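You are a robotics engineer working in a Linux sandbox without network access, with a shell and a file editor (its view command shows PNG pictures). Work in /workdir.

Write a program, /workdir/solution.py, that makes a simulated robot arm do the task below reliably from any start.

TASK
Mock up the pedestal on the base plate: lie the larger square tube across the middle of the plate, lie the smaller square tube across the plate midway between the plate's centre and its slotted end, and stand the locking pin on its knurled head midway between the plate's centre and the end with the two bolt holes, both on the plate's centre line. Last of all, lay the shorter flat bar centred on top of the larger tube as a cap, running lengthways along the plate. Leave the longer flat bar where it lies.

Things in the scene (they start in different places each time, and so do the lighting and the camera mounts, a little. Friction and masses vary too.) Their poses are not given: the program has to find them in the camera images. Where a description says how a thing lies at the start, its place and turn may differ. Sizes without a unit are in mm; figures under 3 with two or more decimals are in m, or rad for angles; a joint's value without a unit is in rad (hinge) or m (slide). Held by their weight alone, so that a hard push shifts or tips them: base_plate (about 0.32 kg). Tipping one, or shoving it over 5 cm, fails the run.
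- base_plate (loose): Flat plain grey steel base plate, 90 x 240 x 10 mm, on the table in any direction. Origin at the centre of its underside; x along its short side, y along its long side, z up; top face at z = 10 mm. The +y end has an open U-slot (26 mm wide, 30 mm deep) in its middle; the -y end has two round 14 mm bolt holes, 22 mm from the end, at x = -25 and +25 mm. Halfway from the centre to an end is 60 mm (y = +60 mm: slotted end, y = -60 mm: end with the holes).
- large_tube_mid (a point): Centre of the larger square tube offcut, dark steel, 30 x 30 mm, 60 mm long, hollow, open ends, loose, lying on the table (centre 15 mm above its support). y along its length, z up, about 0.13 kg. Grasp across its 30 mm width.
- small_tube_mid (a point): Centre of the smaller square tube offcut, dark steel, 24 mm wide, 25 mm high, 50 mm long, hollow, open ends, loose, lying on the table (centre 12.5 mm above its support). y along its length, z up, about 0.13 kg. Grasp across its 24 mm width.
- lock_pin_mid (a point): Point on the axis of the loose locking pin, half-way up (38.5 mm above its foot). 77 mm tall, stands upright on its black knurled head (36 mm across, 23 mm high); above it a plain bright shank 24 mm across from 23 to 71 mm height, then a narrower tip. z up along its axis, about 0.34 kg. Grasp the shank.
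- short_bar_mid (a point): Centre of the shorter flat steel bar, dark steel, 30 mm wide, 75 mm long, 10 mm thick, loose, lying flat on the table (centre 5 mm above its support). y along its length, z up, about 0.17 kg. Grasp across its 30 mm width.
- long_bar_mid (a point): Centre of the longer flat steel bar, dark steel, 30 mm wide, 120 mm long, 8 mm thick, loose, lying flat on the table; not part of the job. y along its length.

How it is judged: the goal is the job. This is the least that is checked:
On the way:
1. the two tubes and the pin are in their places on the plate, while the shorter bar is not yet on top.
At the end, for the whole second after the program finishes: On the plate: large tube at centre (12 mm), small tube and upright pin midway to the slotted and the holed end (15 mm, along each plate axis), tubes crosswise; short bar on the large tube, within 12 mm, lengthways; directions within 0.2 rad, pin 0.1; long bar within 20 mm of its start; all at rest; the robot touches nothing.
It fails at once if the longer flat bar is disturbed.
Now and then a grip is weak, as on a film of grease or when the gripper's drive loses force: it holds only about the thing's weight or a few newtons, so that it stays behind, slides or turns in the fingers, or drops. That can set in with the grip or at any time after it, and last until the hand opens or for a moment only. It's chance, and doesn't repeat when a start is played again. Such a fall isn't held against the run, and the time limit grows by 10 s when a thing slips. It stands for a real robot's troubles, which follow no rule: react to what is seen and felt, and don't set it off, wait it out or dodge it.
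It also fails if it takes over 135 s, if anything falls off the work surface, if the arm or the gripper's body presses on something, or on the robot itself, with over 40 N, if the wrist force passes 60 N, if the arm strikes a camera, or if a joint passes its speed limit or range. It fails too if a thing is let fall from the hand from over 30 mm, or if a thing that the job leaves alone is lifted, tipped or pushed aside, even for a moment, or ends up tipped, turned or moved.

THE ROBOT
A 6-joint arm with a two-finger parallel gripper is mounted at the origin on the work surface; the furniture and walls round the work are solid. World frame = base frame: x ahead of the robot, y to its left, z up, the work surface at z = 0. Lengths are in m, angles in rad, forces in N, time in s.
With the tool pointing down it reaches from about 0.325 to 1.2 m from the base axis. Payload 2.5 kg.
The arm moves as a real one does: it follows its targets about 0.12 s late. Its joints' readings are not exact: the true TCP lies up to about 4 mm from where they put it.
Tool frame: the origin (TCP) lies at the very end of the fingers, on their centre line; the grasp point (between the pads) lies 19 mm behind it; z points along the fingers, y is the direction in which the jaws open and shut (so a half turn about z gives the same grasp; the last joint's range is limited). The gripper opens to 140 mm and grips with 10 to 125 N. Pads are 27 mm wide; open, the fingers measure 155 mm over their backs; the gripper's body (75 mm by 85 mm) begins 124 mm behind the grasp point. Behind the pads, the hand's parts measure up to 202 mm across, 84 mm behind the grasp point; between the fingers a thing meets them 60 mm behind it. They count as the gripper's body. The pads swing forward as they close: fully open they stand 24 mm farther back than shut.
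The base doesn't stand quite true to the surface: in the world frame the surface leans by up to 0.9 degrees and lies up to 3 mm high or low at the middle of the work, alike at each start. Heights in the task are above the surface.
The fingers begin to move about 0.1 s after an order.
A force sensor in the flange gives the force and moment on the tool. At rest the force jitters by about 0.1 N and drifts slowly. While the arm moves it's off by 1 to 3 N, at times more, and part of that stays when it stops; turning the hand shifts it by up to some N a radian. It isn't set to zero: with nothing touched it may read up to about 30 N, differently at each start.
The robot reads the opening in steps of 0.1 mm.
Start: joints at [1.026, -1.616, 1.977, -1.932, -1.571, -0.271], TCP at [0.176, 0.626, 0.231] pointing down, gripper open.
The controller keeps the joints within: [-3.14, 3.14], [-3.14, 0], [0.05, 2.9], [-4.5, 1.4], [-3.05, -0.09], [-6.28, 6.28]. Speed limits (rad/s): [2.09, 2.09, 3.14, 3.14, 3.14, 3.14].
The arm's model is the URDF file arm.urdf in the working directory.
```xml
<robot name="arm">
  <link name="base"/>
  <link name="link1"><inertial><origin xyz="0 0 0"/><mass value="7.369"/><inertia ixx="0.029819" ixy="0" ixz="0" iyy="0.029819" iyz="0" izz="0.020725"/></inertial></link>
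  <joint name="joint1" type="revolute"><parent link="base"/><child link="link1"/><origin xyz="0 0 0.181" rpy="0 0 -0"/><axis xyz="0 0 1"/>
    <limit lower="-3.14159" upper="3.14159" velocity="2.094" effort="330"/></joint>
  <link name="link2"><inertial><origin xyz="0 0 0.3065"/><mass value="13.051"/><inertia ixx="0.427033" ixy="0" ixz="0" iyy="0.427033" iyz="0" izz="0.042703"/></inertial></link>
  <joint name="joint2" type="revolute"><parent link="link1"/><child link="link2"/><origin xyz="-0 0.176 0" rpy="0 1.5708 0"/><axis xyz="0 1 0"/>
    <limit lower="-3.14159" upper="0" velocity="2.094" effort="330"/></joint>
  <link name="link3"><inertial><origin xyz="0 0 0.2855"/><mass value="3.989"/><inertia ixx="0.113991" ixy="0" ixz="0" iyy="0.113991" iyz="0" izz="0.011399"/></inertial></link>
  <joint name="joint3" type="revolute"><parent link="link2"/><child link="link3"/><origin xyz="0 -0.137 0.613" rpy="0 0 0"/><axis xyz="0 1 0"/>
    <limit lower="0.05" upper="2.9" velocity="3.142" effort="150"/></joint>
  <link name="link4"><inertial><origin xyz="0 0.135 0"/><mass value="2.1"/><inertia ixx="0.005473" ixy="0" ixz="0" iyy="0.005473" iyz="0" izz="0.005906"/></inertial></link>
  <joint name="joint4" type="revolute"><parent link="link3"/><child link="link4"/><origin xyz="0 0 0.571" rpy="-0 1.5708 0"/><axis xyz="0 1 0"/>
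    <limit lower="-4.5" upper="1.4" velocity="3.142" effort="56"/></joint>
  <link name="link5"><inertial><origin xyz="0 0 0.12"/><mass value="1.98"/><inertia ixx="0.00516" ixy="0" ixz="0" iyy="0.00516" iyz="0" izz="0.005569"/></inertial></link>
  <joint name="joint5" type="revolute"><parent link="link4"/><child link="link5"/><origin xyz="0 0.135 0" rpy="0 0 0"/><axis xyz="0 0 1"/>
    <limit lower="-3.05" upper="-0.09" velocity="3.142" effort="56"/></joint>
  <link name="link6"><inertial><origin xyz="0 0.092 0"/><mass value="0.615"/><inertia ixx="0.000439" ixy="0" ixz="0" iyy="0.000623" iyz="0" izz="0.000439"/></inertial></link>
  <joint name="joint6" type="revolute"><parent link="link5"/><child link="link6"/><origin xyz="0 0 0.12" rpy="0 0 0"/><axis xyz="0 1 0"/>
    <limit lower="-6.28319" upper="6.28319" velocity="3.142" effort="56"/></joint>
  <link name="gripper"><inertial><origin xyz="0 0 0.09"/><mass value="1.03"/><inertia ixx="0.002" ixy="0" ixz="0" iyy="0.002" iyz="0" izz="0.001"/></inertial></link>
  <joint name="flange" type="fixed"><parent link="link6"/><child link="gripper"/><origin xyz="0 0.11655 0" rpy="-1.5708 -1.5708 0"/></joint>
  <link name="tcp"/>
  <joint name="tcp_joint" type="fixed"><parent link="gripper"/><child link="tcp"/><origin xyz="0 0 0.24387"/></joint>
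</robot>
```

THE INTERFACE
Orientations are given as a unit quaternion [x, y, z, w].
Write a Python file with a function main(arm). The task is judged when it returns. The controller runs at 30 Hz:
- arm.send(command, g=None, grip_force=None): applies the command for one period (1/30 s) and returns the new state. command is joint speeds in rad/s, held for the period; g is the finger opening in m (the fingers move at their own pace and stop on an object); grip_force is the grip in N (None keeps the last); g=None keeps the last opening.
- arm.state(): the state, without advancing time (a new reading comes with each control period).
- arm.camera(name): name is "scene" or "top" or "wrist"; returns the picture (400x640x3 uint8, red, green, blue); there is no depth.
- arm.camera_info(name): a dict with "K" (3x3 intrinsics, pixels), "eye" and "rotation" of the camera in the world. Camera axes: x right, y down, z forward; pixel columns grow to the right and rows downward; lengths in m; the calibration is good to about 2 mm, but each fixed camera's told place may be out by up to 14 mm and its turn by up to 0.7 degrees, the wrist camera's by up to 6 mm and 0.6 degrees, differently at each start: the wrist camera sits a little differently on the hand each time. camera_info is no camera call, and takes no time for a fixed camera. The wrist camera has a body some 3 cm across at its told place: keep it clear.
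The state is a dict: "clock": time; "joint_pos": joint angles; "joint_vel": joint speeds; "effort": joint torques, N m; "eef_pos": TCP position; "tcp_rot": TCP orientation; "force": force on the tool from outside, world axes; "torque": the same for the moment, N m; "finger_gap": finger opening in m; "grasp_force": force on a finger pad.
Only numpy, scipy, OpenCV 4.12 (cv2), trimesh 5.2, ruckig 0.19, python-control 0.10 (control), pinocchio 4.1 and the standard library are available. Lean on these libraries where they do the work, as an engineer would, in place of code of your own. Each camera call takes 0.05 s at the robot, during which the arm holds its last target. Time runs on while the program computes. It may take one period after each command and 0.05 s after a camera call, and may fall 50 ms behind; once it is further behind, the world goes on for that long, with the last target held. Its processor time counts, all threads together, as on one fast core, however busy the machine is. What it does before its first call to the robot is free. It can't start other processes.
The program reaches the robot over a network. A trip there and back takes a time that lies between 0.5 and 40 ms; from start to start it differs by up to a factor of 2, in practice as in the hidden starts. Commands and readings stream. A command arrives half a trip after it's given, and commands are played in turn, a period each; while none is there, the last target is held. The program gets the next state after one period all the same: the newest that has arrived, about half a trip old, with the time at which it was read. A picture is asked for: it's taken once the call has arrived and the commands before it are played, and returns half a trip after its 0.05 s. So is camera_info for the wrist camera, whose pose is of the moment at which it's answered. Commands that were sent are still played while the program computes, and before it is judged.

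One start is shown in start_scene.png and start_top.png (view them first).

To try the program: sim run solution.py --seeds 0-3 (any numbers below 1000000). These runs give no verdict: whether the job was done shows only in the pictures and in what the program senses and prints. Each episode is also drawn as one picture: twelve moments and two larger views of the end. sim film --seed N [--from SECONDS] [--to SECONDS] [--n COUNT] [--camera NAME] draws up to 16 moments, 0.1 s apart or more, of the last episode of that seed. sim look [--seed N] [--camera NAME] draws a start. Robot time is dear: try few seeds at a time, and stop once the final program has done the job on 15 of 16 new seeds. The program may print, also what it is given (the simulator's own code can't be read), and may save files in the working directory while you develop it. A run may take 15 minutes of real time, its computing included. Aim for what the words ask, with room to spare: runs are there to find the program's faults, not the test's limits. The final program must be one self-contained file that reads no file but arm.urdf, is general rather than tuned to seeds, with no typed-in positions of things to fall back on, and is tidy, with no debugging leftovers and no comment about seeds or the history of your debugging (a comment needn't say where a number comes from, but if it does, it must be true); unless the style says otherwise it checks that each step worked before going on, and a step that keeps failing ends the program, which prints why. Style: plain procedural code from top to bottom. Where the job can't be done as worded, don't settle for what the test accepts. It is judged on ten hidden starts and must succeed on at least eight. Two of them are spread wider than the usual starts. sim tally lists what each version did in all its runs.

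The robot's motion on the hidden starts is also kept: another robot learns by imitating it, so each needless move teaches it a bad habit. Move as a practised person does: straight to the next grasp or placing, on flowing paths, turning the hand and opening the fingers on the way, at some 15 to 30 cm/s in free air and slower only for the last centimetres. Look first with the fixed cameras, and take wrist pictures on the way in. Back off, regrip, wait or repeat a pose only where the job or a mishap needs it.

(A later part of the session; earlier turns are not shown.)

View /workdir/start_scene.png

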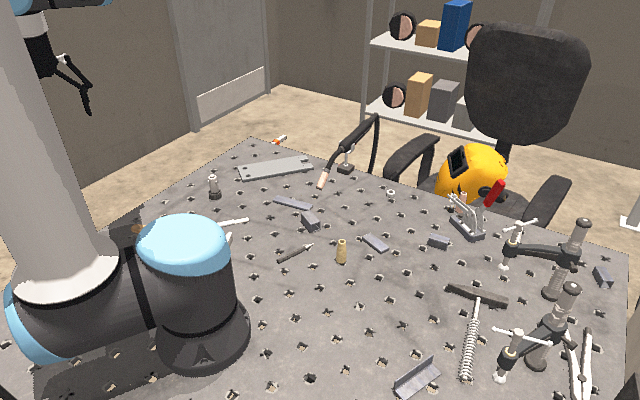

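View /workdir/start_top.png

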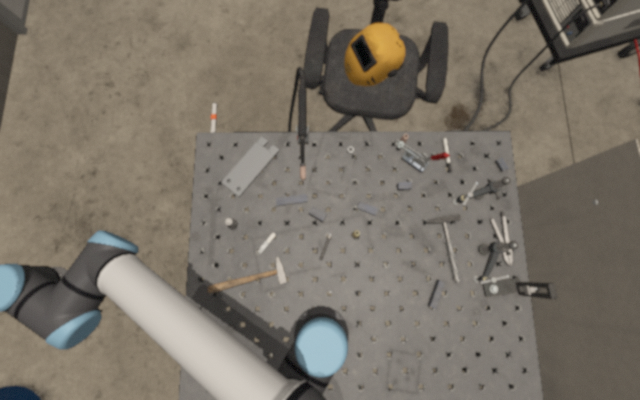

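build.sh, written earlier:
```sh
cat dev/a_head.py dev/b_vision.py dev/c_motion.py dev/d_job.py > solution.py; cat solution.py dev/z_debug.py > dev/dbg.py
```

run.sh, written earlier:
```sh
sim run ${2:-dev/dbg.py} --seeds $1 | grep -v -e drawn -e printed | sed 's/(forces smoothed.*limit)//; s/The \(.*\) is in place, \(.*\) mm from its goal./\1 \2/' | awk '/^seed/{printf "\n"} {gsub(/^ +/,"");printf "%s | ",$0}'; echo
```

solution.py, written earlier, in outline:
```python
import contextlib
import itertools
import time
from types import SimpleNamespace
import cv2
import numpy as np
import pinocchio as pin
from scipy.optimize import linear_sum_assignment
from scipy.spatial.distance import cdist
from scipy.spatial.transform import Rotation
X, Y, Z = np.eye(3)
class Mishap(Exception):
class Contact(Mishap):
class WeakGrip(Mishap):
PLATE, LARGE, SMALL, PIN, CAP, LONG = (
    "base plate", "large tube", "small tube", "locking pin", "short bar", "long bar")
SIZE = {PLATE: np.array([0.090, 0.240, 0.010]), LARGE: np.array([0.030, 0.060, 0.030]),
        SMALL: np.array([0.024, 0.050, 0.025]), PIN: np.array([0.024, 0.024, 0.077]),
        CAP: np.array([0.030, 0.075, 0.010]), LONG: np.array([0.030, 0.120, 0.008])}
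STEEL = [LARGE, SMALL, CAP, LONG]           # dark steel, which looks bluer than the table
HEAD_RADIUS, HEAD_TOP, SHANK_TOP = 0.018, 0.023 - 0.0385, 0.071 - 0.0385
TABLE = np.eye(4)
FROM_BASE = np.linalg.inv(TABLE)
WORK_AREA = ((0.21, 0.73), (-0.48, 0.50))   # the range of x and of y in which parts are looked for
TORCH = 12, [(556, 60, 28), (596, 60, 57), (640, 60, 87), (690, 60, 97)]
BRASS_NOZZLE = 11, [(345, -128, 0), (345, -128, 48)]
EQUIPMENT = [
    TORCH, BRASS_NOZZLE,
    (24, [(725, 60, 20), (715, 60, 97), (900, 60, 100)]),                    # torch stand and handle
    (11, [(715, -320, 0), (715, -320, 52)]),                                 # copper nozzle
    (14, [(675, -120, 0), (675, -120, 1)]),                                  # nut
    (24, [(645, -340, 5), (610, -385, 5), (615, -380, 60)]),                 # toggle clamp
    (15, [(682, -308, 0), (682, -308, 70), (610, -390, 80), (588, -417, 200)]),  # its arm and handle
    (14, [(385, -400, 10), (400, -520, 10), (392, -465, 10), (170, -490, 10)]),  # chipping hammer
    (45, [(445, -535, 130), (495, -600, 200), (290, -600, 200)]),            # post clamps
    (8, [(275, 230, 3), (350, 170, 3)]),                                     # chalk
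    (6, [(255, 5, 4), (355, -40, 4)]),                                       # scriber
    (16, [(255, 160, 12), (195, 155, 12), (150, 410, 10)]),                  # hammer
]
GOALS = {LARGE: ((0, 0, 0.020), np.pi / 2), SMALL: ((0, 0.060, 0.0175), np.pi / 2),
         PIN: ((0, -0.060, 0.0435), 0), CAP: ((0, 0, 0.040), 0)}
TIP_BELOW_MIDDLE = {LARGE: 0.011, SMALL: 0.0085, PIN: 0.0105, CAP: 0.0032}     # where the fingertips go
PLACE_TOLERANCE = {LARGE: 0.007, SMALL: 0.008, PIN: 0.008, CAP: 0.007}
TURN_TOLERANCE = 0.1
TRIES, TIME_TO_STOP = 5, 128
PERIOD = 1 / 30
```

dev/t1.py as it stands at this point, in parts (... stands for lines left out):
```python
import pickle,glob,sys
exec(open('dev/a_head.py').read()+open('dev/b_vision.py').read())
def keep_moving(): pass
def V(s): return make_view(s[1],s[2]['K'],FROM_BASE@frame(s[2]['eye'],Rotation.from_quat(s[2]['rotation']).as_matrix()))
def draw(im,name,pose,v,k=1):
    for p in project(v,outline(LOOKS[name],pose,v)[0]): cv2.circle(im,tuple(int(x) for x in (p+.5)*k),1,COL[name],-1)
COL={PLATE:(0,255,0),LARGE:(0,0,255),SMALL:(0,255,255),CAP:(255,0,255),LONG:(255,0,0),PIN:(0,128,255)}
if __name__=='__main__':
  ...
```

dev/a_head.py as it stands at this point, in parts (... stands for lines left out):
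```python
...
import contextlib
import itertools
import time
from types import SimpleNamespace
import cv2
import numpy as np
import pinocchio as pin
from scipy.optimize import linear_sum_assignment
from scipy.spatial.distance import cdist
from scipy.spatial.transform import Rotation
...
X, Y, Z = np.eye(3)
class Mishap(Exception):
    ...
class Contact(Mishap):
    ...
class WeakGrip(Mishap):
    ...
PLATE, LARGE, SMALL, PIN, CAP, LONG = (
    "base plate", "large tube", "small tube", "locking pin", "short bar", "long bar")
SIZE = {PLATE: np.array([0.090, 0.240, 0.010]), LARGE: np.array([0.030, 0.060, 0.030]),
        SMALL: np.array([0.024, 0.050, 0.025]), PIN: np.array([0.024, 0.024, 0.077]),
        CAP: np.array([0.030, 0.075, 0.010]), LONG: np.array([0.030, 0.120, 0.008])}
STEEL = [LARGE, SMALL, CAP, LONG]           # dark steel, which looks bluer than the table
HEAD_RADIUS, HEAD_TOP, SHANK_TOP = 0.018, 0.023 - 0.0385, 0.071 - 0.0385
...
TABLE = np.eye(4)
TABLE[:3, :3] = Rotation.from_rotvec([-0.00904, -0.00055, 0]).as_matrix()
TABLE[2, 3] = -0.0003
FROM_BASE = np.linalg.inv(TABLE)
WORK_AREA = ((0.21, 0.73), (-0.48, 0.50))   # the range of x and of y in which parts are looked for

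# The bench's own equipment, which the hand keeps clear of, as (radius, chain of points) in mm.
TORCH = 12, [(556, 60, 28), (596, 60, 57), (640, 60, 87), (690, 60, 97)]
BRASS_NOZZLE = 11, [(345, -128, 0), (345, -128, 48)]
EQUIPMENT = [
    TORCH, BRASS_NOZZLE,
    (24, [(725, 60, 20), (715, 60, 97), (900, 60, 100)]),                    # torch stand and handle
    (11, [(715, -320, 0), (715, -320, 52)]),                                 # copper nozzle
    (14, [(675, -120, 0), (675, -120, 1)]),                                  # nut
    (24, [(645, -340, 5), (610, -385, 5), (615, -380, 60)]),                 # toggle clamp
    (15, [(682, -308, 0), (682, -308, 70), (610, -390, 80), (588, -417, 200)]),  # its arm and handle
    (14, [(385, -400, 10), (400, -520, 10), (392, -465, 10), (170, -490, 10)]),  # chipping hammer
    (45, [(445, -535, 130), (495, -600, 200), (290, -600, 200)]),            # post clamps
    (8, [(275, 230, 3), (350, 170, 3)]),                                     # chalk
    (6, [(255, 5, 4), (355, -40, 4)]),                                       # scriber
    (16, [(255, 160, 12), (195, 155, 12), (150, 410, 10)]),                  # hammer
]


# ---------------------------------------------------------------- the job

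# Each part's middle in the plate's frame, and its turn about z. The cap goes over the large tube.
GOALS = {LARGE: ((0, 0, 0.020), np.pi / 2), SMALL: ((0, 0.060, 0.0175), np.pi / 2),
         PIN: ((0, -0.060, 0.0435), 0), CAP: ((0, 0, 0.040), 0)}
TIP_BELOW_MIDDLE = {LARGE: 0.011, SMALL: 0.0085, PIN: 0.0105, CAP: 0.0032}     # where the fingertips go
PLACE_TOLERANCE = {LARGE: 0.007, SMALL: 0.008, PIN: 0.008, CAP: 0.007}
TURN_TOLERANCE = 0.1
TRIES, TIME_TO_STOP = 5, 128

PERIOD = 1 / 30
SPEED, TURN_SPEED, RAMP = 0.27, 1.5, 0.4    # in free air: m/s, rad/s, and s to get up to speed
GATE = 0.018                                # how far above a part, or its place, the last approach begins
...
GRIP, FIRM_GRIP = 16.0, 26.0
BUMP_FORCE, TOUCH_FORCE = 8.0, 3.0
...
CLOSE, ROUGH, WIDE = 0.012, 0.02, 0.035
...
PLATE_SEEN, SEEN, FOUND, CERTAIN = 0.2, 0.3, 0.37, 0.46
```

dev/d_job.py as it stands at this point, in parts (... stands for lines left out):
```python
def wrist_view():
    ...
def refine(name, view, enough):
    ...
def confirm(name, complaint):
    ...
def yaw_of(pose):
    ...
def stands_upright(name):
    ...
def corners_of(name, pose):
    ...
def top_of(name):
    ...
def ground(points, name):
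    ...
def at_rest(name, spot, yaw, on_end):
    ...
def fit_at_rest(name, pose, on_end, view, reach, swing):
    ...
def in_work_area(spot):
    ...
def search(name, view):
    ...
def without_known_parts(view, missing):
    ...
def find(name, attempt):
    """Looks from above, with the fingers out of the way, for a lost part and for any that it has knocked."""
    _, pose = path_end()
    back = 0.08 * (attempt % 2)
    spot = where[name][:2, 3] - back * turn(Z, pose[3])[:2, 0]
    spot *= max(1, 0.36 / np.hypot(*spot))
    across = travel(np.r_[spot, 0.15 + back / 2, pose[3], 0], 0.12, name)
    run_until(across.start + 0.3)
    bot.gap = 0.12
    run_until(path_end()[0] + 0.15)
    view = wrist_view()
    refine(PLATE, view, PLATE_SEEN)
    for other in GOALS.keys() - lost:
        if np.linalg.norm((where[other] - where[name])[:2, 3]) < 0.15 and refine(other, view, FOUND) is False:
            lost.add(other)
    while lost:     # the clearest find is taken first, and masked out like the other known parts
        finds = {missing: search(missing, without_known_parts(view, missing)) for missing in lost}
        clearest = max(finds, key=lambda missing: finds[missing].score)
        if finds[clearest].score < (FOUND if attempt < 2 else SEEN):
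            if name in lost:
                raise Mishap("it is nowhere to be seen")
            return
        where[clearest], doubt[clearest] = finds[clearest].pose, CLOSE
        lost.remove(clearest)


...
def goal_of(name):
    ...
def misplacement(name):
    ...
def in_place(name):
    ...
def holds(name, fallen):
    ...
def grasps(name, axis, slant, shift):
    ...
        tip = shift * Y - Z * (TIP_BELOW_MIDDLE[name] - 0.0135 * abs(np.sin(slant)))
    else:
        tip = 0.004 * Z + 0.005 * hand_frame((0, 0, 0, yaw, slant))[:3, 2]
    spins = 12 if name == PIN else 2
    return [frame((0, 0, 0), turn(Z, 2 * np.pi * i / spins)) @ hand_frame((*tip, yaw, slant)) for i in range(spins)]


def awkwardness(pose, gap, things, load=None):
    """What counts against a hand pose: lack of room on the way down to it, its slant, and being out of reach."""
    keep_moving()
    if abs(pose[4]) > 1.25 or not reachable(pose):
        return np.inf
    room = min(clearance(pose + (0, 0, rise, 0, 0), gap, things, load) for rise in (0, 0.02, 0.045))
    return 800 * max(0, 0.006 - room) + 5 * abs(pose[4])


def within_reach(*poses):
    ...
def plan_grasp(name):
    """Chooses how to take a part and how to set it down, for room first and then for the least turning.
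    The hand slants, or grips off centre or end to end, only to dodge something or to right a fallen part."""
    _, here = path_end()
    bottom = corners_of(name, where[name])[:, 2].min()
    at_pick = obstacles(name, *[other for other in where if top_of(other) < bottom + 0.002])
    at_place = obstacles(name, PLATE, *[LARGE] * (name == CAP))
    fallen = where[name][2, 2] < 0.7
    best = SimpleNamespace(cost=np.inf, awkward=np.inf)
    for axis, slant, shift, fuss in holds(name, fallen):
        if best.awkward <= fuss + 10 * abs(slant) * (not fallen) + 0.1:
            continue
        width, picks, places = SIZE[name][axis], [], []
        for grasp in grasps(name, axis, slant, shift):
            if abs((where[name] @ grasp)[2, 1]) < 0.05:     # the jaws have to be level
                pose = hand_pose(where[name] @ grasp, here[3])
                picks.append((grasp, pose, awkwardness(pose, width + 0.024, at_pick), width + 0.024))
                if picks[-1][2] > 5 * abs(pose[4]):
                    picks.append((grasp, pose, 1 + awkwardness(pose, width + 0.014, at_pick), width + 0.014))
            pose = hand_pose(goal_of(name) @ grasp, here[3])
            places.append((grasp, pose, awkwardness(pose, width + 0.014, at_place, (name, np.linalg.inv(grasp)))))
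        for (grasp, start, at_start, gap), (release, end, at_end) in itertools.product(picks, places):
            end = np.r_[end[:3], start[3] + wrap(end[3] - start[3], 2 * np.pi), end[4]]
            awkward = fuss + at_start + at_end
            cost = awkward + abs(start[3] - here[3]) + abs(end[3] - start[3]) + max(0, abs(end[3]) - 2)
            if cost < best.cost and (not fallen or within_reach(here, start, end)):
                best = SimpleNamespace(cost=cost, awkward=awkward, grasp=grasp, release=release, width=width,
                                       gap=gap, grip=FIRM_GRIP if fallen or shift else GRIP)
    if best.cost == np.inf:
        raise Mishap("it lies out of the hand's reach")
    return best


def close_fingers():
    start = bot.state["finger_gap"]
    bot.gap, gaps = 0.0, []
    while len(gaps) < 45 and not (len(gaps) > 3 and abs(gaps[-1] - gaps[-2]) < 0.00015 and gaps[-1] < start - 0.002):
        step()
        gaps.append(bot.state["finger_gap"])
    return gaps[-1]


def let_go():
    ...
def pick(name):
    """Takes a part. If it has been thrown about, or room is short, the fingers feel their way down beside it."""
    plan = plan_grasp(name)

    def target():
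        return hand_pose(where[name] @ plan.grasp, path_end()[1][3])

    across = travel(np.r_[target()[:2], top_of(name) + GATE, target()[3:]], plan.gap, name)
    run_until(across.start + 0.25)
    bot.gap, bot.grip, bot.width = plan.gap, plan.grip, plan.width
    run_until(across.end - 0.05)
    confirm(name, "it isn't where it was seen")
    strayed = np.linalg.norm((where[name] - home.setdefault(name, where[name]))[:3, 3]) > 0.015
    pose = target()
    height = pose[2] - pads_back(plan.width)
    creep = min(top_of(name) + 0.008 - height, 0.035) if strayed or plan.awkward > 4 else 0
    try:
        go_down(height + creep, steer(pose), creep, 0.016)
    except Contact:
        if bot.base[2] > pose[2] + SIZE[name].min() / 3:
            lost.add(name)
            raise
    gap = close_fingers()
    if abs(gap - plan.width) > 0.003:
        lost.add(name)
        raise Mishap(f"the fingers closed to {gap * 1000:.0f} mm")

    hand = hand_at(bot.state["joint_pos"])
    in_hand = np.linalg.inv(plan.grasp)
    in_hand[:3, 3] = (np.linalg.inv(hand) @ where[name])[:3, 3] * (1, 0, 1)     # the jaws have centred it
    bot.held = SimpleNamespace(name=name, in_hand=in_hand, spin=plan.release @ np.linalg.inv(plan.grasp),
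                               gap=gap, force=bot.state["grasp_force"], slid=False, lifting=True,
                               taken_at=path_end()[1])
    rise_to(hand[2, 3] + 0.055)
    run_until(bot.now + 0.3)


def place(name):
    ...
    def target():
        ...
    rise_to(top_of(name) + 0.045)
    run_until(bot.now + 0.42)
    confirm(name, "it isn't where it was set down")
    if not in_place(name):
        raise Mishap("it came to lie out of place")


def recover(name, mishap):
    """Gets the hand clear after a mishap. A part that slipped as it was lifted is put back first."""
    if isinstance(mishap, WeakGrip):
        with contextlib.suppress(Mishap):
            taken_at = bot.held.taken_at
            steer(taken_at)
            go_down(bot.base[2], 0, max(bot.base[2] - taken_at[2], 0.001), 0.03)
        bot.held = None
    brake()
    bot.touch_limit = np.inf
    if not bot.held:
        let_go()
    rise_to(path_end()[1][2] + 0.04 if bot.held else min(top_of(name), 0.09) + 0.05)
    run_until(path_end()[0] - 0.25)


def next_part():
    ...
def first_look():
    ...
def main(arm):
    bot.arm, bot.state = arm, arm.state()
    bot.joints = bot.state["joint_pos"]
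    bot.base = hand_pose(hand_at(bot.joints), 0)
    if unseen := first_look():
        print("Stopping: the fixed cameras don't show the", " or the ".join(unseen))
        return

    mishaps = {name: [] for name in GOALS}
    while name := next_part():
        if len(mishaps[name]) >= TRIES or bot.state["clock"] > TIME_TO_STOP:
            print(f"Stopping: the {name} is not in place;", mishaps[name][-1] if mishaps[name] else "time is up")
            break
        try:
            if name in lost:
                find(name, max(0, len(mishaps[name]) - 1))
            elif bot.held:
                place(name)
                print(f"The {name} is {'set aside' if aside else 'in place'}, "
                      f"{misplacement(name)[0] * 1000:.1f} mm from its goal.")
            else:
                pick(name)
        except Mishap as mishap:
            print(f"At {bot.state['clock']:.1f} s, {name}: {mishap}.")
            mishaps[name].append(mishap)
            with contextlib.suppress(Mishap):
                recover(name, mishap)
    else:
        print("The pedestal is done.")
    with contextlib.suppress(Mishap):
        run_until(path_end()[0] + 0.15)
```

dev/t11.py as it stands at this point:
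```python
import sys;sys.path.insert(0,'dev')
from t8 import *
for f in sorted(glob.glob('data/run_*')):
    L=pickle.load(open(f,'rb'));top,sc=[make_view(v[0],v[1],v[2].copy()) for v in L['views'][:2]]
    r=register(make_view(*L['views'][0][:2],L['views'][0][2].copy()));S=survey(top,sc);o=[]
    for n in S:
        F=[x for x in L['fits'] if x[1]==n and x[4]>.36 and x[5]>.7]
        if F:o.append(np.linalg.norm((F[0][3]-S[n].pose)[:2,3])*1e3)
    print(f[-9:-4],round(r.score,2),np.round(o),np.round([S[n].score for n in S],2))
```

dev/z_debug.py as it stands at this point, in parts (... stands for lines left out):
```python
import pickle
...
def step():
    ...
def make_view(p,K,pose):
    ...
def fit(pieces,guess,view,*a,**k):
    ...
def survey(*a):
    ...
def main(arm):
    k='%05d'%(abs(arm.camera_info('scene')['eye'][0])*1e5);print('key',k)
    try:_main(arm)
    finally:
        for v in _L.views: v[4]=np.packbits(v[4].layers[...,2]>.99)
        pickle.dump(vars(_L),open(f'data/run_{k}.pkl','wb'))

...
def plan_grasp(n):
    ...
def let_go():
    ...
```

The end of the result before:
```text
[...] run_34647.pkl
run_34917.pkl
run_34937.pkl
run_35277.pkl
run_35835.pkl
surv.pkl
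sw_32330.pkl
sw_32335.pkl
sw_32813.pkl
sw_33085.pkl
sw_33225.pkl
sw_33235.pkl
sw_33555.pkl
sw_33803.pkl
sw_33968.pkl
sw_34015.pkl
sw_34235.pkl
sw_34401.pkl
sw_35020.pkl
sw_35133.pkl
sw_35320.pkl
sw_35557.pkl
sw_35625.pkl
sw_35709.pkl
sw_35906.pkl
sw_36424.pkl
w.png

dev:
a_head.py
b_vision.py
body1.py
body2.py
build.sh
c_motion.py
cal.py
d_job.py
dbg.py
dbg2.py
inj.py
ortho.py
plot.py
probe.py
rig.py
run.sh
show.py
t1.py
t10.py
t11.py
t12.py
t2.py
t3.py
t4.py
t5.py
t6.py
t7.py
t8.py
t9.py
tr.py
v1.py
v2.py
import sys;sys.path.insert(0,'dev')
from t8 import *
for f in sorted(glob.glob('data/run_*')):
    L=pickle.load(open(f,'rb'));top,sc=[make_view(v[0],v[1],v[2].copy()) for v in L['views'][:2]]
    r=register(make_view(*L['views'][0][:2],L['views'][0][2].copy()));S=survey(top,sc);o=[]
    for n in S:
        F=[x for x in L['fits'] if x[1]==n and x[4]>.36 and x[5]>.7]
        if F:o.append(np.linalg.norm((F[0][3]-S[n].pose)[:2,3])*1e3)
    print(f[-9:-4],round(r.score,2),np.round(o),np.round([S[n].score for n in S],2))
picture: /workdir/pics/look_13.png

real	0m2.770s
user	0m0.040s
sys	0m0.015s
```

```bash
cd /workdir; mkdir -p data/look; for s in $(seq 300 359); do p=$(sim look --seed $s --camera top | sed 's/picture: //'); mv $p data/look/$s.png; done; cat > dev/t13.py <<'E'
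import sys,glob,pickle;sys.path.insert(0,'.')
from solution import *
L=pickle.load(open('data/run_35835.pkl','rb'));v=L['views'][0]
for f in sorted(glob.glob('data/look/*.png')):
    im=cv2.imread(f)[...,::-1]
    if im.shape[:2]!=(400,640): im=cv2.resize(im,(640,400),interpolation=cv2.INTER_AREA)
    top=make_view(np.ascontiguousarray(im),v[1],v[2].copy());register(top)
    b=max((fit(LOOKS[PLATE],g@frame((0,0,0),turn(Z,fl)),top,.012,.15) for g in sightings(PLATE,top,2,EQUIPMENT_BALLS+(0,0,0,.015)) for fl in(0,np.pi)),key=lambda r:r.score)
    where[PLATE]=b.pose;where[LARGE]=b.pose;o=[]
    for n in GOALS:
        B=balls(n,goal_of(n));o.append([min((cdist(B[:,:3]+(0,0,r),EQUIPMENT_BALLS[:,:3])-B[:,3:]-EQUIPMENT_BALLS[:,3]).min() for r in rs) for rs in((0,),(0,.015,.03,.045))])
    print(f[-7:-4],round(b.score,2),(b.pose[:2,3]*1e3).round(),np.degrees(yaw_of(b.pose)).round(),(np.array(o).T*1e3).round().tolist() if np.min(o)<.012 else '')
E
python3 dev/t13.py
```

```text
300 0.43 [558. 150.] -91.0 
301 0.49 [619. 298.] 155.0 
302 0.46 [515. 343.] 20.0 
303 0.45 [510. 292.] -79.0 
304 0.45 [587. 330.] 50.0 
305 0.45 [553. 213.] 19.0 
306 0.45 [613. 287.] 128.0 
307 0.45 [545. 121.] 146.0 [[21.0, 7.0, 82.0, 21.0], [21.0, 7.0, 81.0, 21.0]]
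308 0.46 [488. 146.] 0.0 
309 0.46 [634. 222.] 42.0 
310 0.45 [485. 282.] 73.0 
311 0.45 [644. 319.] 68.0 
312 0.44 [473. 127.] -170.0 
313 0.43 [547. 275.] -36.0 
314 0.46 [484. 270.] 25.0 
315 0.46 [479. 268.] 86.0 
316 0.44 [511. 206.] 7.0 
317 0.46 [512. 197.] 111.0 
318 0.43 [557. 279.] -144.0 
319 0.45 [607. 164.] -78.0 
320 0.46 [557. 340.] 53.0 
321 0.45 [583. 349.] 86.0 
322 0.44 [607. 298.] -90.0 
323 0.45 [535. 193.] 92.0 
324 0.44 [597. 323.] -66.0 
325 0.45 [520. 296.] 50.0 
326 0.46 [490. 187.] 156.0 
327 0.46 [522. 316.] -125.0 
328 0.42 [517. 110.] 61.0 [[30.0, 93.0, -8.0, 15.0], [30.0, 93.0, -10.0, 15.0]]
329 0.43 [573. 305.] 173.0 
330 0.45 [617. 198.] -81.0 
331 0.45 [539. 247.] -71.0 
332 0.46 [444. 291.] 57.0 
333 0.43 [575. 235.] 107.0 
334 0.46 [515. 198.] -64.0 
335 0.46 [557. 198.] -48.0 
336 0.45 [510. 187.] -163.0 
337 0.47 [461. 180.] 152.0 
338 0.46 [571. 343.] 38.0 
339 0.43 [628. 355.] 127.0 
340 0.41 [608. 232.] 60.0 
341 0.44 [585. 158.] 151.0 [[61.0, 12.0, 124.0, 46.0], [58.0, 11.0, 120.0, 46.0]]
342 0.47 [570. 324.] -136.0 
343 0.44 [620. 250.] -145.0 
344 0.44 [553. 231.] -49.0 
345 0.45 [464. 301.] -113.0 
346 0.43 [598. 308.] -138.0 
347 0.49 [479. 327.] -110.0 
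348 0.44 [504. 133.] 52.0 [[59.0, 75.0, 7.0, 40.0], [58.0, 75.0, 7.0, 40.0]]
349 0.46 [568. 302.] -84.0 
350 0.45 [513. 273.] 63.0 
351 0.43 [570. 246.] 18.0 
352 0.45 [441. 281.] 59.0 
353 0.45 [502. 134.] 87.0 
354 0.42 [623. 311.] 164.0 
355 0.43 [539. 143.] -18.0 
356 0.48 [559. 285.] -82.0 
357 0.41 [623. 323.] -178.0 
358 0.4 [616. 294.] 60.0 
359 0.42 [566. 319.] 166.0
```

```bash
cd /workdir; python3 - <<'E'
import sys,glob,pickle;sys.path.insert(0,'.')
from solution import *
L=pickle.load(open('data/run_35835.pkl','rb'))
out=[]
for v in L['views'][3:]:
    V=SimpleNamespace(K=v[1],pose=v[2])
    p=project(V,np.array([(.57,.06,.04)]))[0]
    if 60<p[0]<580 and 40<p[1]<330:
        im=cv2.resize(v[0][...,::-1],None,fx=1,fy=1).copy()
        for b in EQUIPMENT_BALLS[:16]:
            q=project(V,b[None,:3])[0];r=b[3]*V.K[0,0]/((b[:3]-V.pose[:3,3])@V.pose[:3,2])
            cv2.circle(im,(int(q[0]),int(q[1])),int(r),(0,255,0),1)
        out.append(im)
print(len(out));out=(out+out)[:4]
cv2.imwrite('data/m.png',np.vstack([np.hstack(out[:2]),np.hstack(out[2:4])]))
E
```

View /workdir/data/m.png

View /workdir/data/look/328.png

```text
10
```

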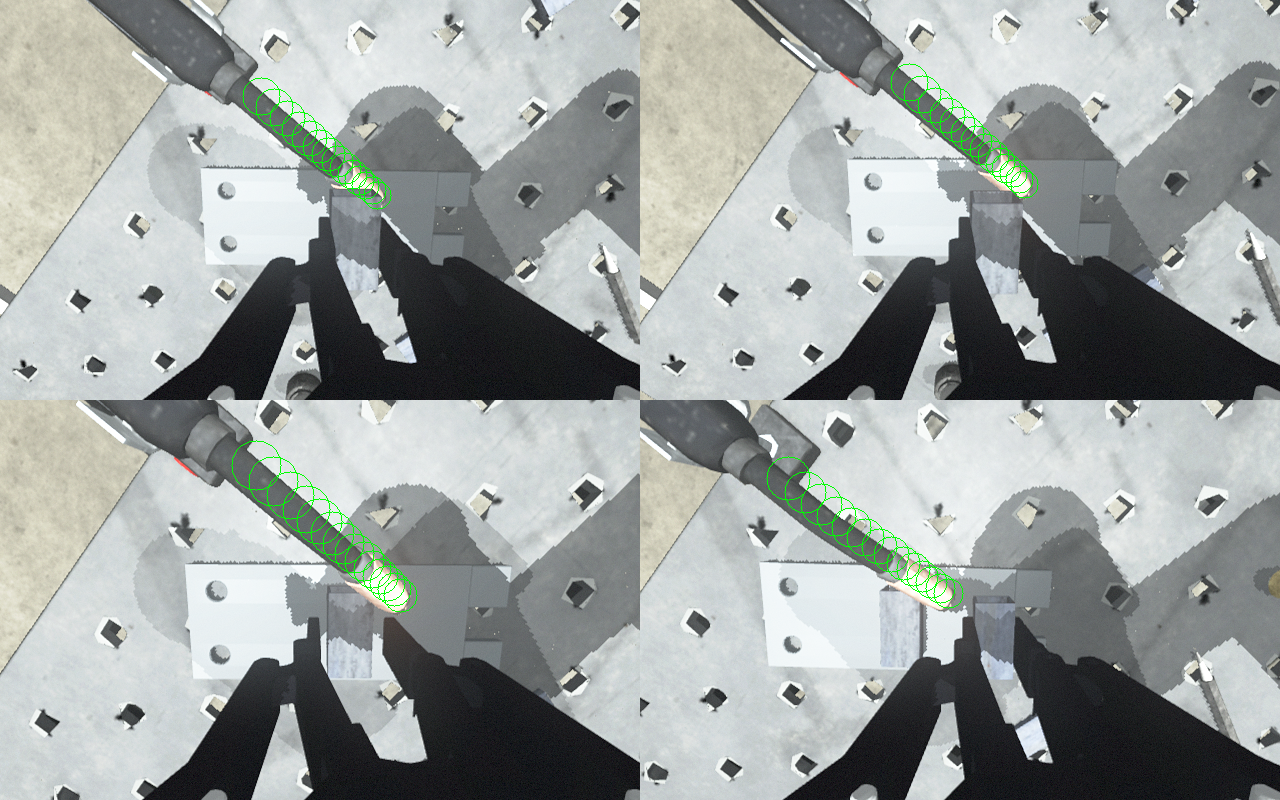

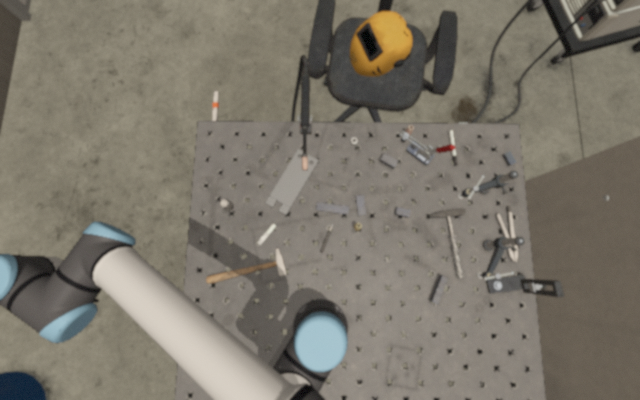

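```bash
cd /workdir; cat > dev/t14.py <<'E'
import sys,glob,pickle;sys.path.insert(0,'.')
from solution import *
from scipy.optimize import minimize
Vs=[]
for f in glob.glob('data/run_*.pkl'):
    L=pickle.load(open(f,'rb'))
    for v in L['views'][3:]:
        V=make_view(v[0],v[1],v[2]);V.layers[...,2]=np.unpackbits(v[4])[:256000].reshape(400,640);V.im=v[0];V.f=f
        p=project(V,np.array([(.556,.06,.03),(.6,.06,.06)]))
        if (p>25).all() and (p<(615,375)).all() and (sample(V,p[None])[...,2]>.99).all():Vs.append(V)
print(len(Vs))
def cyl(p):
    a,b=p[:3]/1e3,p[3:6]/1e3;d=(b-a)/np.linalg.norm(b-a);u=np.cross(d,Y);u/=np.linalg.norm(u);w=np.cross(d,u)
    return np.array([c+r/1e3*(np.cos(t)*u+np.sin(t)*w) for c,r in((a,p[6]),(b,p[7])) for t in np.arange(16)*np.pi/8])
def sc(p,w):
    return -np.mean([match([(cyl(p),False,(-1,0,0))],np.eye(4),V,np.zeros((1,3)),w)[0][0] for V in Vs])
p=np.array([556,60,28,596,60,57,11,11.])
for w in(6,4,2.5):
    r=minimize(sc,p,args=(w,),method='Nelder-Mead',options=dict(initial_simplex=np.vstack([p,p+np.eye(8)*w*.6]),maxfev=500));p=r.x;print(p.round(1),r.fun)
out=[]
for V in Vs[::max(1,len(Vs)//15)][:15]:
    im=V.im[...,::-1].copy();q=project(V,cyl(p));c=q.mean(0).astype(int)
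    im=cv2.resize(cv2.getRectSubPix(im,(120,120),(float(c[0]),float(c[1]))),None,fx=2,fy=2)
    cv2.polylines(im,[cv2.convexHull(((q-c+60)*2).astype(np.int32))],True,(0,255,0));out.append(im)
    print(V.f,((fit([(cyl(p)-cyl(p).mean(0),False,(-1,0,0))],frame(cyl(p).mean(0)),V,.008,0).pose[:3,3]-cyl(p).mean(0))*1e3).round(1))
cv2.imwrite('data/m.png',np.vstack([np.hstack(out[i:i+5]) for i in(0,5,10)]))
E
python3 dev/t14.py
```

View /workdir/data/m.png

```text
24
[555.9  62.9  31.7 585.8  64.8  57.5  12.2  13.9] -0.6004108728414107
[557.9  62.9  32.7 585.9  64.4  58.5  11.4  11.9] -0.5906882179316905
[557.9  63.9  32.9 586.8  64.9  58.2  10.8  12. ] -0.5704561175770483
data/run_33107.pkl [ 0.8 -0.2  0. ]
data/run_33107.pkl [ 1.1 -0.1  0. ]
data/run_33107.pkl [ 2.6 -0.1  0. ]
data/run_34396.pkl [-1.4 -0.2  0. ]
data/run_34396.pkl [ 1.7 -0.1  0. ]
data/run_34396.pkl [3.  0.2 0. ]
data/run_35835.pkl [-0.2  0.5  0. ]
data/run_35835.pkl [-0.3  0.3  0. ]
data/run_35835.pkl [-1.2 -0.2  0. ]
data/run_35835.pkl [-1.4  0.   0. ]
data/run_35835.pkl [ 1.6 -0.2  0. ]
data/run_35835.pkl [1.5 0.1 0. ]
data/run_35835.pkl [-0.6 -1.2  0. ]
data/run_33600.pkl [-0.5 -1.   0. ]
data/run_32366.pkl [-0.9 -1.5  0. ]
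```

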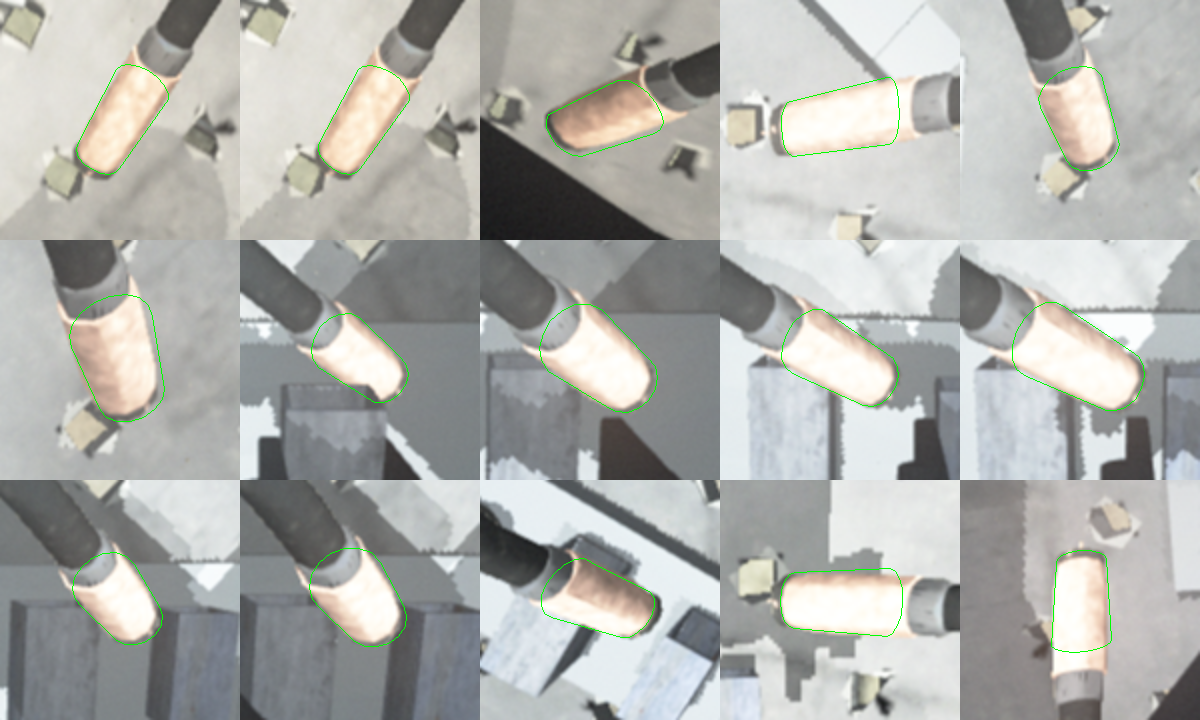

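```bash
cd /workdir; cat dev/t8.py | head -5; sed -i 's/;r=register.*copy()));S=/;S=/; s/r=register(make_view(\*L\[.views.\]\[0\]\[:2\],L\[.views.\]\[0\]\[2\].copy()));//; s/round(r.score,2),//' dev/t11.py; sed -i '1,2c import sys,glob,pickle;sys.path.insert(0,".")\nfrom solution import *' dev/t11.py; python3 dev/t11.py
python3 - <<'E'
import re
def sub(f,a,b):
    s=open(f).read();assert s.count(a)==1,(f,a);open(f,'w').write(s.replace(a,b))
h='dev/a_head.py';j='dev/d_job.py'
sub(h,"TORCH = 12, [(556, 60, 28), (596, 60, 57), (640, 60, 87), (690, 60, 97)]","TORCH = 12, [(560, 64, 34), (592, 65, 61), (640, 65, 87), (690, 65, 97)]")
sub(h,"(24, [(725, 60, 20), (715, 60, 97), (900, 60, 100)]), ","(24, [(725, 64, 20), (715, 64, 97), (900, 64, 100)]), ")
sub(h,"TIP_BELOW_MIDDLE = {LARGE: 0.011, SMALL: 0.0085, PIN: 0.0105, CAP: 0.0032}     # where the fingertips go",
 "TIP_BELOW_MIDDLE = {LARGE: 0.011, SMALL: 0.0085, PIN: 0.0105, CAP: 0.0032, PLATE: 0.0015}   # where the fingertips go")
sub(j,"def awkwardness(pose, gap, things, load=None):","def awkwardness(pose, gap, things):")
sub(j,"(0, 0, rise, 0, 0), gap, things, load) for rise","(0, 0, rise, 0, 0), gap, things) for rise")
sub(j,"awkwardness(pose, width + 0.014, at_place, (name, np.linalg.inv(grasp)))))","awkwardness(pose, width + 0.014, at_place)))")
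sub(j,"""                                       gap=gap, grip=FIRM_GRIP if fallen or shift else GRIP)""","""                                       gap=gap, grip=FIRM_GRIP if fallen or shift else GRIP, tight=at_start > 4)""")
sub(j,"if strayed or plan.awkward > 4 else 0","if strayed or plan.tight else 0")
sub(j,"def recover(name, mishap):",'''def plan_slide():
    """If the torch overhangs a part's place, finds the least slide of the plate that frees it, and a grasp
    for that. Returns None if there is no need for it, or no room."""
    def room(these, those):
        return (cdist(these[:, :3], those[:, :3]) - these[:, 3:] - those[:, 3]).min()

    plate, things, (_, here) = where[PLATE], obstacles(PLATE), path_end()
    places = np.vstack([balls(name, plate @ frame(position + rise * Z, turn(Z, yaw)))
                        for name, (position, yaw) in GOALS.items() for rise in (0, 0.02, 0.04)])
    if room(places, EQUIPMENT_BALLS) > 0.003:
        return None
    plate_balls, gap = balls(PLATE, plate), SIZE[PLATE][0] + 0.024
    elbow_room = min(0.015, room(plate_balls, things) - 0.002)
    choices = [grasp for along in (0, 0.04, -0.04, 0.07, -0.07) for grasp in grasps(PLATE, 0, 0, along)
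               if abs(hand_pose(plate @ grasp, 0)[3]) <= np.pi / 2]
    for wanted, length in itertools.product((0.014, 0.005), (0.015, 0.022, 0.03)):
        shifts = [np.r_[length * turn(Z, angle)[0], 0] for angle in np.arange(12) * np.pi / 6]
        for shift in sorted(shifts, key=lambda shift: -room(places + shift, EQUIPMENT_BALLS)):
            if room(places + shift, EQUIPMENT_BALLS) < wanted or room(plate_balls + shift, things) < elbow_room:
                continue
            for grasp in choices:
                start = hand_pose(plate @ grasp, here[3])
                if all(clearance(start + np.r_[moved[:2], rise, 0, 0], gap, things) > 0.01
                       for moved in (0 * shift, shift) for rise in (0, 0.03)):
                    return SimpleNamespace(grasp=grasp, gap=gap, spot=plate[:2, 3] + shift[:2])
    return None


def slide_plate(plan):
    """Takes the plate by its long edges and draws it along the table."""
    def target():
        return hand_pose(where[PLATE] @ plan.grasp, path_end()[1][3])

    across = travel(target() + (0, 0, 0.05, 0, 0), plan.gap, PLATE)
    bot.gap, bot.grip, bot.width = plan.gap, FIRM_GRIP, SIZE[PLATE][0]
    run_until(across.end - 0.05)
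    if not refine(PLATE, wrist_view(), PLATE_SEEN):
        raise Mishap("it isn't where it was seen")
    go_down(target()[2] - pads_back(bot.width), steer(target()))
    close_fingers()
    shift = plan.spot - where[PLATE][:2, 3]
    bot.glides.append(glide(shift, bot.now, 0.8))
    run_until(bot.now + 0.8)
    where[PLATE], doubt[PLATE] = frame((*shift, 0)) @ where[PLATE], WIDE
    let_go()
    rise_to(0.08)
    run_until(bot.now + 0.5)
    if not refine(PLATE, wrist_view(), PLATE_SEEN) or np.hypot(*(plan.spot - where[PLATE][:2, 3])) > 0.005:
        raise Mishap("it didn't come clear of the torch")


def recover(name, mishap):''')
sub(j,'''    start = bot.state["finger_gap"]
''','''    """Closes the fingers until they stop, and checks that they have the expected width between them."""
    start = bot.state["finger_gap"]
''')
sub(j,'''        gaps.append(bot.state["finger_gap"])
    return gaps[-1]
''','''        gaps.append(bot.state["finger_gap"])
    return abs(gaps[-1] - bot.width) < 0.003
''')
sub(j,'''    """Closes the fingers until they stop, and checks that they have the expected width between them."""''','''    """Closes the fingers until they stop. Says whether that was at the expected width."""''')
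sub(j,'''    gap = close_fingers()
    if abs(gap - plan.width) > 0.003:
        lost.add(name)
        raise Mishap(f"the fingers closed to {gap * 1000:.0f} mm")
''','''    if not close_fingers():
        lost.add(name)
        raise Mishap("the fingers didn't close on it")
''')
sub(j,'''                               gap=gap, force=bot.state["grasp_force"], slid=False, lifting=True,
                               taken_at=path_end()[1])''','''                               gap=bot.state["finger_gap"], force=bot.state["grasp_force"],
                               slid=False, lifting=True, taken_at=path_end()[1])''')
sub(j,'''    close_fingers()
    shift =''','''    if not close_fingers():
        raise Mishap("the fingers didn't close on it")
    shift =''')
sub(j,'''    mishaps = {name: [] for name in GOALS}
    while name := next_part():''','''    mishaps, slide = {name: [] for name in where}, plan_slide()
    while name := PLATE if slide else next_part():''')
sub(j,'''            if name in lost:
                find(''','''            if slide:
                slide_plate(slide)
                slide = None
                print("The base plate is drawn clear of the torch.")
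            elif name in lost:
                find(''')
E
sh dev/build.sh; python3 dev/t11.py
cat >> dev/t13.py <<'E'
E
cat > dev/t15.py <<'E'
import sys,glob,pickle;sys.path.insert(0,'.')
from solution import *
L=pickle.load(open('data/run_35835.pkl','rb'))
for n in L['surv']:where[n]=L['surv'][n][0]
bot.joints=np.array([1.026, -1.616, 1.977, -1.932, -1.571, -0.271]);bot.base=hand_pose(hand_at(bot.joints),0)
t=time.process_time();p=plan_slide();print(p and (p.spot-where[PLATE][:2,3],p.grasp[1,3]),time.process_time()-t)
E
python3 dev/t15.py
```

```text
import sys,pickle,glob;exec(open('solution.py').read())
np.set_printoptions(suppress=True,precision=2,linewidth=200)
def view_of(L,i):
    p,K,pose,t,m=L['views'][i];v=make_view(p,K,pose);v.layers[...,2]=np.unpackbits(m).reshape(400,640);return v
if __name__=='__main__':
32366 [1. 7. 5. 2. 1.] [0.95 1.87 1.02 1.7  1.82 1.83]
33066 [3. 4. 5. 6. 4.] [0.95 1.87 1.25 1.72 1.76 1.82]
33107 [1. 4. 5. 3. 7.] [0.95 1.85 1.19 1.22 1.78 1.83]
33600 [2. 1. 1. 4. 4.] [0.96 1.87 1.37 1.7  1.83 1.65]
33719 [4. 1. 4. 5. 7.] [0.98 1.89 1.33 1.41 1.76 1.82]
34066 [3. 4. 5. 1. 6.] [0.83 1.86 1.3  1.72 1.83 1.77]
34396 [3. 3. 1. 4. 2.] [0.95 1.84 1.18 1.75 1.8  1.54]
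34647 [9. 1. 7. 9. 7.] [0.82 1.86 0.98 1.73 1.81 1.78]
34917 [5. 6. 8. 7. 7.] [0.97 1.84 1.3  1.74 1.82 1.8 ]
34937 [4. 7. 3. 4. 7.] [0.93 1.84 1.14 1.69 1.76 1.81]
35277 [ 8.  7.  9. 11. 13.] [0.96 1.85 1.02 1.7  1.84 1.82]
35835 [8. 7. 6. 5.] [0.94 1.87 1.31 1.68 1.81 1.81]
32366 [3. 6. 1. 2. 3.] [0.95 1.87 1.02 1.71 1.82 1.83]
33066 [4. 4. 6. 4. 5.] [0.94 1.88 1.25 1.7  1.76 1.82]
33107 [3. 3. 7. 4. 5.] [0.95 1.84 1.19 1.23 1.78 1.83]
33600 [3. 3. 4. 4. 3.] [0.96 1.87 1.37 1.7  1.83 1.66]
33719 [2. 2. 1. 3. 5.] [0.98 1.89 1.33 1.41 1.76 1.82]
34066 [ 6.  4.  2.  2. 10.] [0.83 1.86 1.3  1.73 1.84 1.78]
34396 [0. 5. 1. 5. 2.] [0.95 1.84 1.17 1.74 1.79 1.54]
34647 [3. 8. 1. 2. 6.] [0.82 1.86 0.98 1.73 1.81 1.78]
34917 [1. 3. 4. 3. 2.] [0.97 1.86 1.29 1.74 1.83 1.82]
34937 [5. 4. 3. 2. 4.] [0.93 1.84 1.14 1.69 1.75 1.81]
35277 [1. 3. 3. 2. 3.] [0.96 1.85 1.02 1.7  1.84 1.82]
35835 [4. 5. 4. 6.] [0.94 1.88 1.31 1.69 1.83 1.82]
(array([-0.0075    ,  0.01299038]), np.float64(0.07)) 0.05017721900000005
```

```bash
cd /workdir; sh dev/run.sh 103,328,307,348; sim tally | tail -3; ls -t pics | head -4
```

```text

seed 103: ran (36.9 s, 0.53 s of it while the program computed) | peaks : {'wrist_N': 11.32, 'joint_speed': 0.44} | key 35835 | At 9.9 s, large tube: the grip was weak. | down large tube -0.8  | large tube 1.2 | down small tube -0.4  | small tube 1.2 | down locking pin -0.1  | locking pin 0.3 | down short bar -0.6  | short bar 0.8 | The pedestal is done. | 
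seed 328: ran (34.31 s, 0.68 s of it while the program computed) | peaks : {'wrist_N': 14.27, 'joint_speed': 0.48} | key 34754 | down large tube -0.7  | large tube 0.3 | down small tube 4.2 slid | small tube 0.7 | down locking pin -0.1  | locking pin 0.6 | down short bar -0.4  | short bar 0.8 | The pedestal is done. | 
seed 307: ran (30.81 s, 0.85 s of it while the program computed) | peaks : {'wrist_N': 15.38, 'joint_speed': 0.59} | key 35747 | down large tube -0.3  | large tube 0.4 | down small tube -0.9  | small tube 0.6 | down locking pin -0.2  | locking pin 0.4 | down short bar -0.2  | short bar 0.8 | The pedestal is done. | 
seed 348: ran (32.8 s, 0.6 s of it while the program computed) | peaks : {'wrist_N': 14.6, 'joint_speed': 0.39} | key 35506 | down large tube -0.2  | large tube 0.7 | down small tube -0.2  | small tube 0.3 | down locking pin -0.5  | locking pin 0.6 | down short bar -0.4  | short bar 1.7 | The pedestal is done. | 4 run | 
version 16, dev/dbg.py: 12 runs, on seeds 100-111; peak wrist force 21 N, highest fall 0 mm, largest shift of a thing to be left alone 0 mm
version 17, dev/dbg.py: 4 runs, on seeds 103,307,328,348; peak wrist force 15 N, highest fall 0 mm, largest shift of a thing to be left alone 0 mm
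The program as it stands hasn't run.
film_76_348.png
film_76_328.png
film_76_307.png
film_76_103.png
```

```bash
cd /workdir; sed -i 's/-e drawn/-e "pics\/"/' dev/run.sh; python3 - <<'E'
import pickle,numpy as np
for k in ('35835','34754','35747','35506'):
    L=pickle.load(open(f'data/run_{k}.pkl','rb'))
    print(k,(L['surv']['base plate'][0][:2,3]*1e3).round(),[((f[3][:2,3]*1e3).round().tolist(),round(f[4],2),round(f[5],2)) for f in L['fits'] if f[1]=='base plate'])
E
sim film --seed 328 --from 2 --to 7 --n 12
```

View /workdir/pics/film_76_328.png

```text
35835 [569. 105.] [([566.0, 100.0], np.float64(0.35), np.float64(0.89)), ([562.0, 118.0], np.float64(0.31), np.float64(0.68)), ([563.0, 119.0], np.float64(0.34), np.float64(0.85)), ([563.0, 120.0], np.float64(0.34), np.float64(0.77)), ([563.0, 119.0], np.float64(0.32), np.float64(0.92)), ([563.0, 117.0], np.float64(0.31), np.float64(0.71))]
34754 [516. 112.] [([516.0, 111.0], np.float64(0.44), np.float64(0.97)), ([515.0, 142.0], np.float64(0.37), np.float64(0.69)), ([514.0, 142.0], np.float64(0.4), np.float64(0.82)), ([515.0, 142.0], np.float64(0.4), np.float64(0.8)), ([514.0, 141.0], np.float64(0.41), np.float64(0.87)), ([515.0, 142.0], np.float64(0.3), np.float64(0.6))]
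35747 [545. 125.] [([543.0, 123.0], np.float64(0.47), np.float64(0.8)), ([543.0, 123.0], np.float64(0.45), np.float64(0.76)), ([543.0, 122.0], np.float64(0.45), np.float64(0.82)), ([544.0, 123.0], np.float64(0.41), np.float64(0.68))]
35506 [516. 133.] [([512.0, 133.0], np.float64(0.45), np.float64(1.0)), ([515.0, 148.0], np.float64(0.34), np.float64(0.72)), ([518.0, 148.0], np.float64(0.36), np.float64(0.78)), ([518.0, 149.0], np.float64(0.34), np.float64(0.81)), ([516.0, 149.0], np.float64(0.35), np.float64(0.6)), ([515.0, 149.0], np.float64(0.34), np.float64(0.65))]
picture: /workdir/pics/part_1_328.png
```

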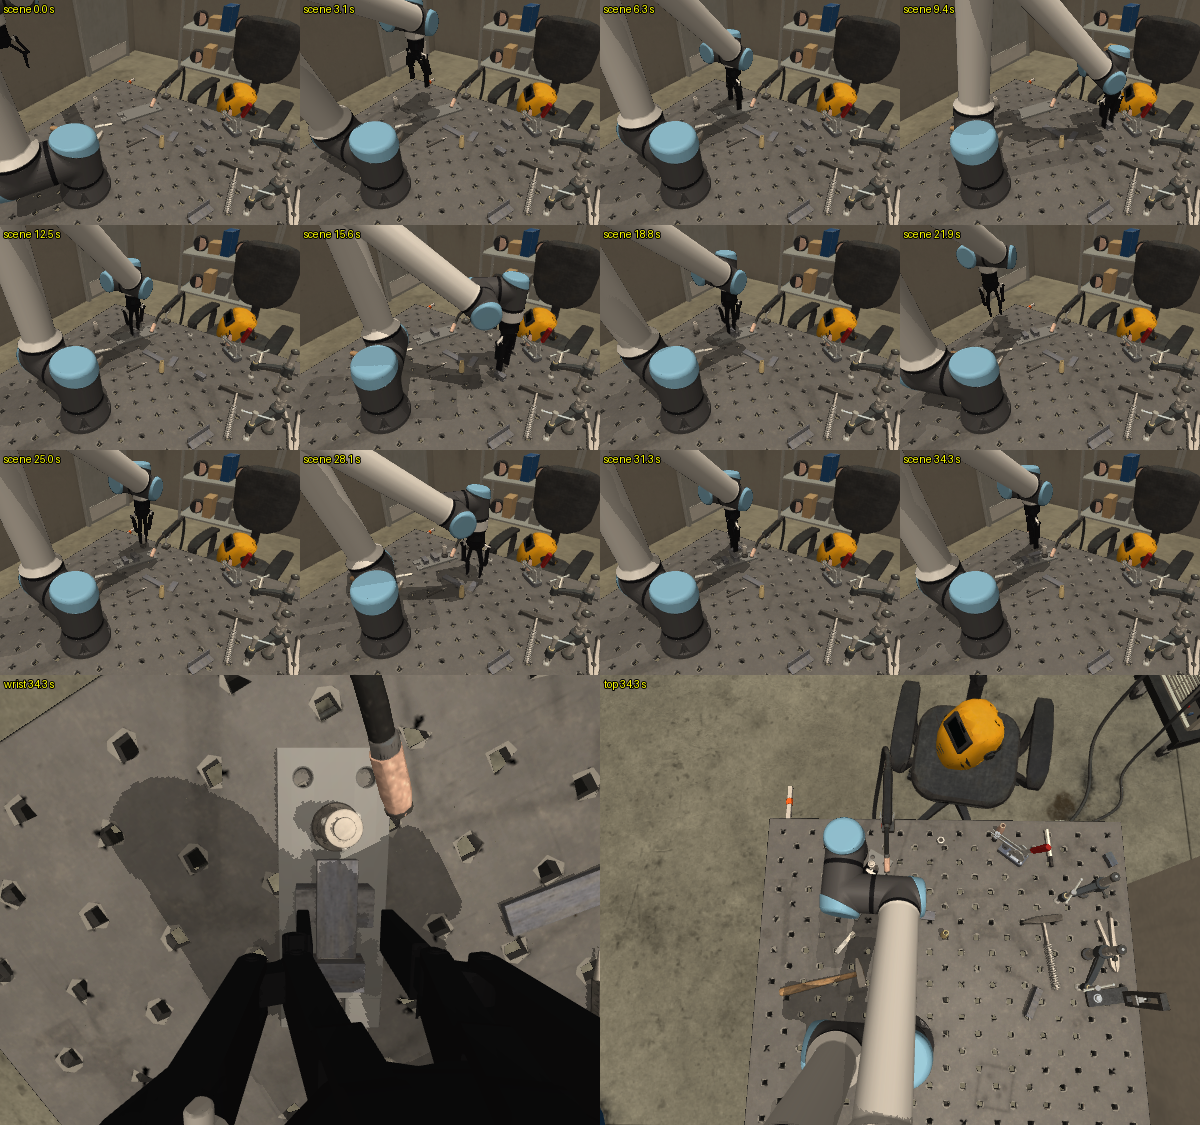

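```bash
cd /workdir; (cat dev/dbg.py dev/inj.py; echo "DROP={SMALL:.8,CAP:.85};TOPPLE=0") > dev/dbg2.py; sh dev/run.sh 4,12 dev/dbg2.py;  (cat dev/dbg.py dev/inj.py; echo "DROP={PIN:.5,LARGE:.5};TOPPLE=1") > dev/dbg2.py; sh dev/run.sh 13 dev/dbg2.py; sim tally | tail -3
```

```text

seed 4: ran (65.28 s, 9.87 s of it while the program computed) | peaks : {'wrist_N': 10.38, 'joint_speed': 0.45} | key 33235 | down large tube -0.4  | large tube 0.8 | inject drop small tube [0.577 0.136 0.116] | At 15.7 s, small tube: it slipped out of the fingers. | plan small tube 2.35 0.048 slant 0.0 0.06 | down small tube 6.1  | small tube 0.4 | down locking pin 0.2  | locking pin 0.5 | inject drop short bar [0.595 0.17  0.143] | At 37.3 s, short bar: it slipped out of the fingers. | At 38.8 s, short bar: it is nowhere to be seen. | plan short bar 1.0 0.044 slant 0.0 0.01 | At 49.3 s, short bar: the fingers didn't close on it. | At 54.6 s, short bar: the fingers didn't close on it. | plan short bar 0.62 0.054 slant 0.0 0.01 | At 62.8 s, short bar: the fingers didn't close on it. | Stopping: the short bar is not in place; the fingers didn't close on it | 
seed 12: ran (46.33 s, 0.87 s of it while the program computed) | peaks : {'wrist_N': 11.53, 'joint_speed': 0.47} | key 32813 | down large tube -0.6  | large tube 1.0 | inject drop small tube [0.492 0.246 0.065] | At 16.1 s, small tube: it slipped out of the fingers. | down small tube -0.0  | small tube 0.6 | down locking pin -0.4  | locking pin 1.0 | plan short bar 0.17 0.054 slant 0.0 0.01 | inject drop short bar [0.42  0.353 0.114] | At 36.6 s, short bar: it slipped out of the fingers. | plan short bar 2.09 0.054 slant 0.0 0.02 | down short bar 0.2  | short bar 0.4 | The pedestal is done. | 2 run | 

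seed 13: ran (55.28 s, 1.5 s of it while the program computed) | peaks : {'wrist_N': 10.74, 'joint_speed': 0.55} | key 34235 | inject drop large tube [ 0.507 -0.138  0.118] | At 7.7 s, large tube: it slipped out of the fingers. | plan large tube 1.0 0.044 slant 0.0 0.0 | down large tube -0.1  | large tube 0.3 | down small tube -0.7  | small tube 0.8 | At 33.3 s, locking pin: toppled. | plan locking pin 8.46 0.048 slant 0.8 0.14 | down locking pin -1.9  | locking pin 3.2 | At 47.2 s, short bar: the grip was weak. | down short bar -0.0  | short bar 1.0 | The pedestal is done. | 1 run | 
version 18, dev/dbg2.py: 2 runs, on seeds 4,12; peak wrist force 12 N, highest fall 82 mm, largest shift of a thing to be left alone 0 mm
version 19, dev/dbg2.py: 1 runs, on seeds 13; peak wrist force 11 N, highest fall 73 mm, largest shift of a thing to be left alone 0 mm
The program as it stands hasn't run.
```

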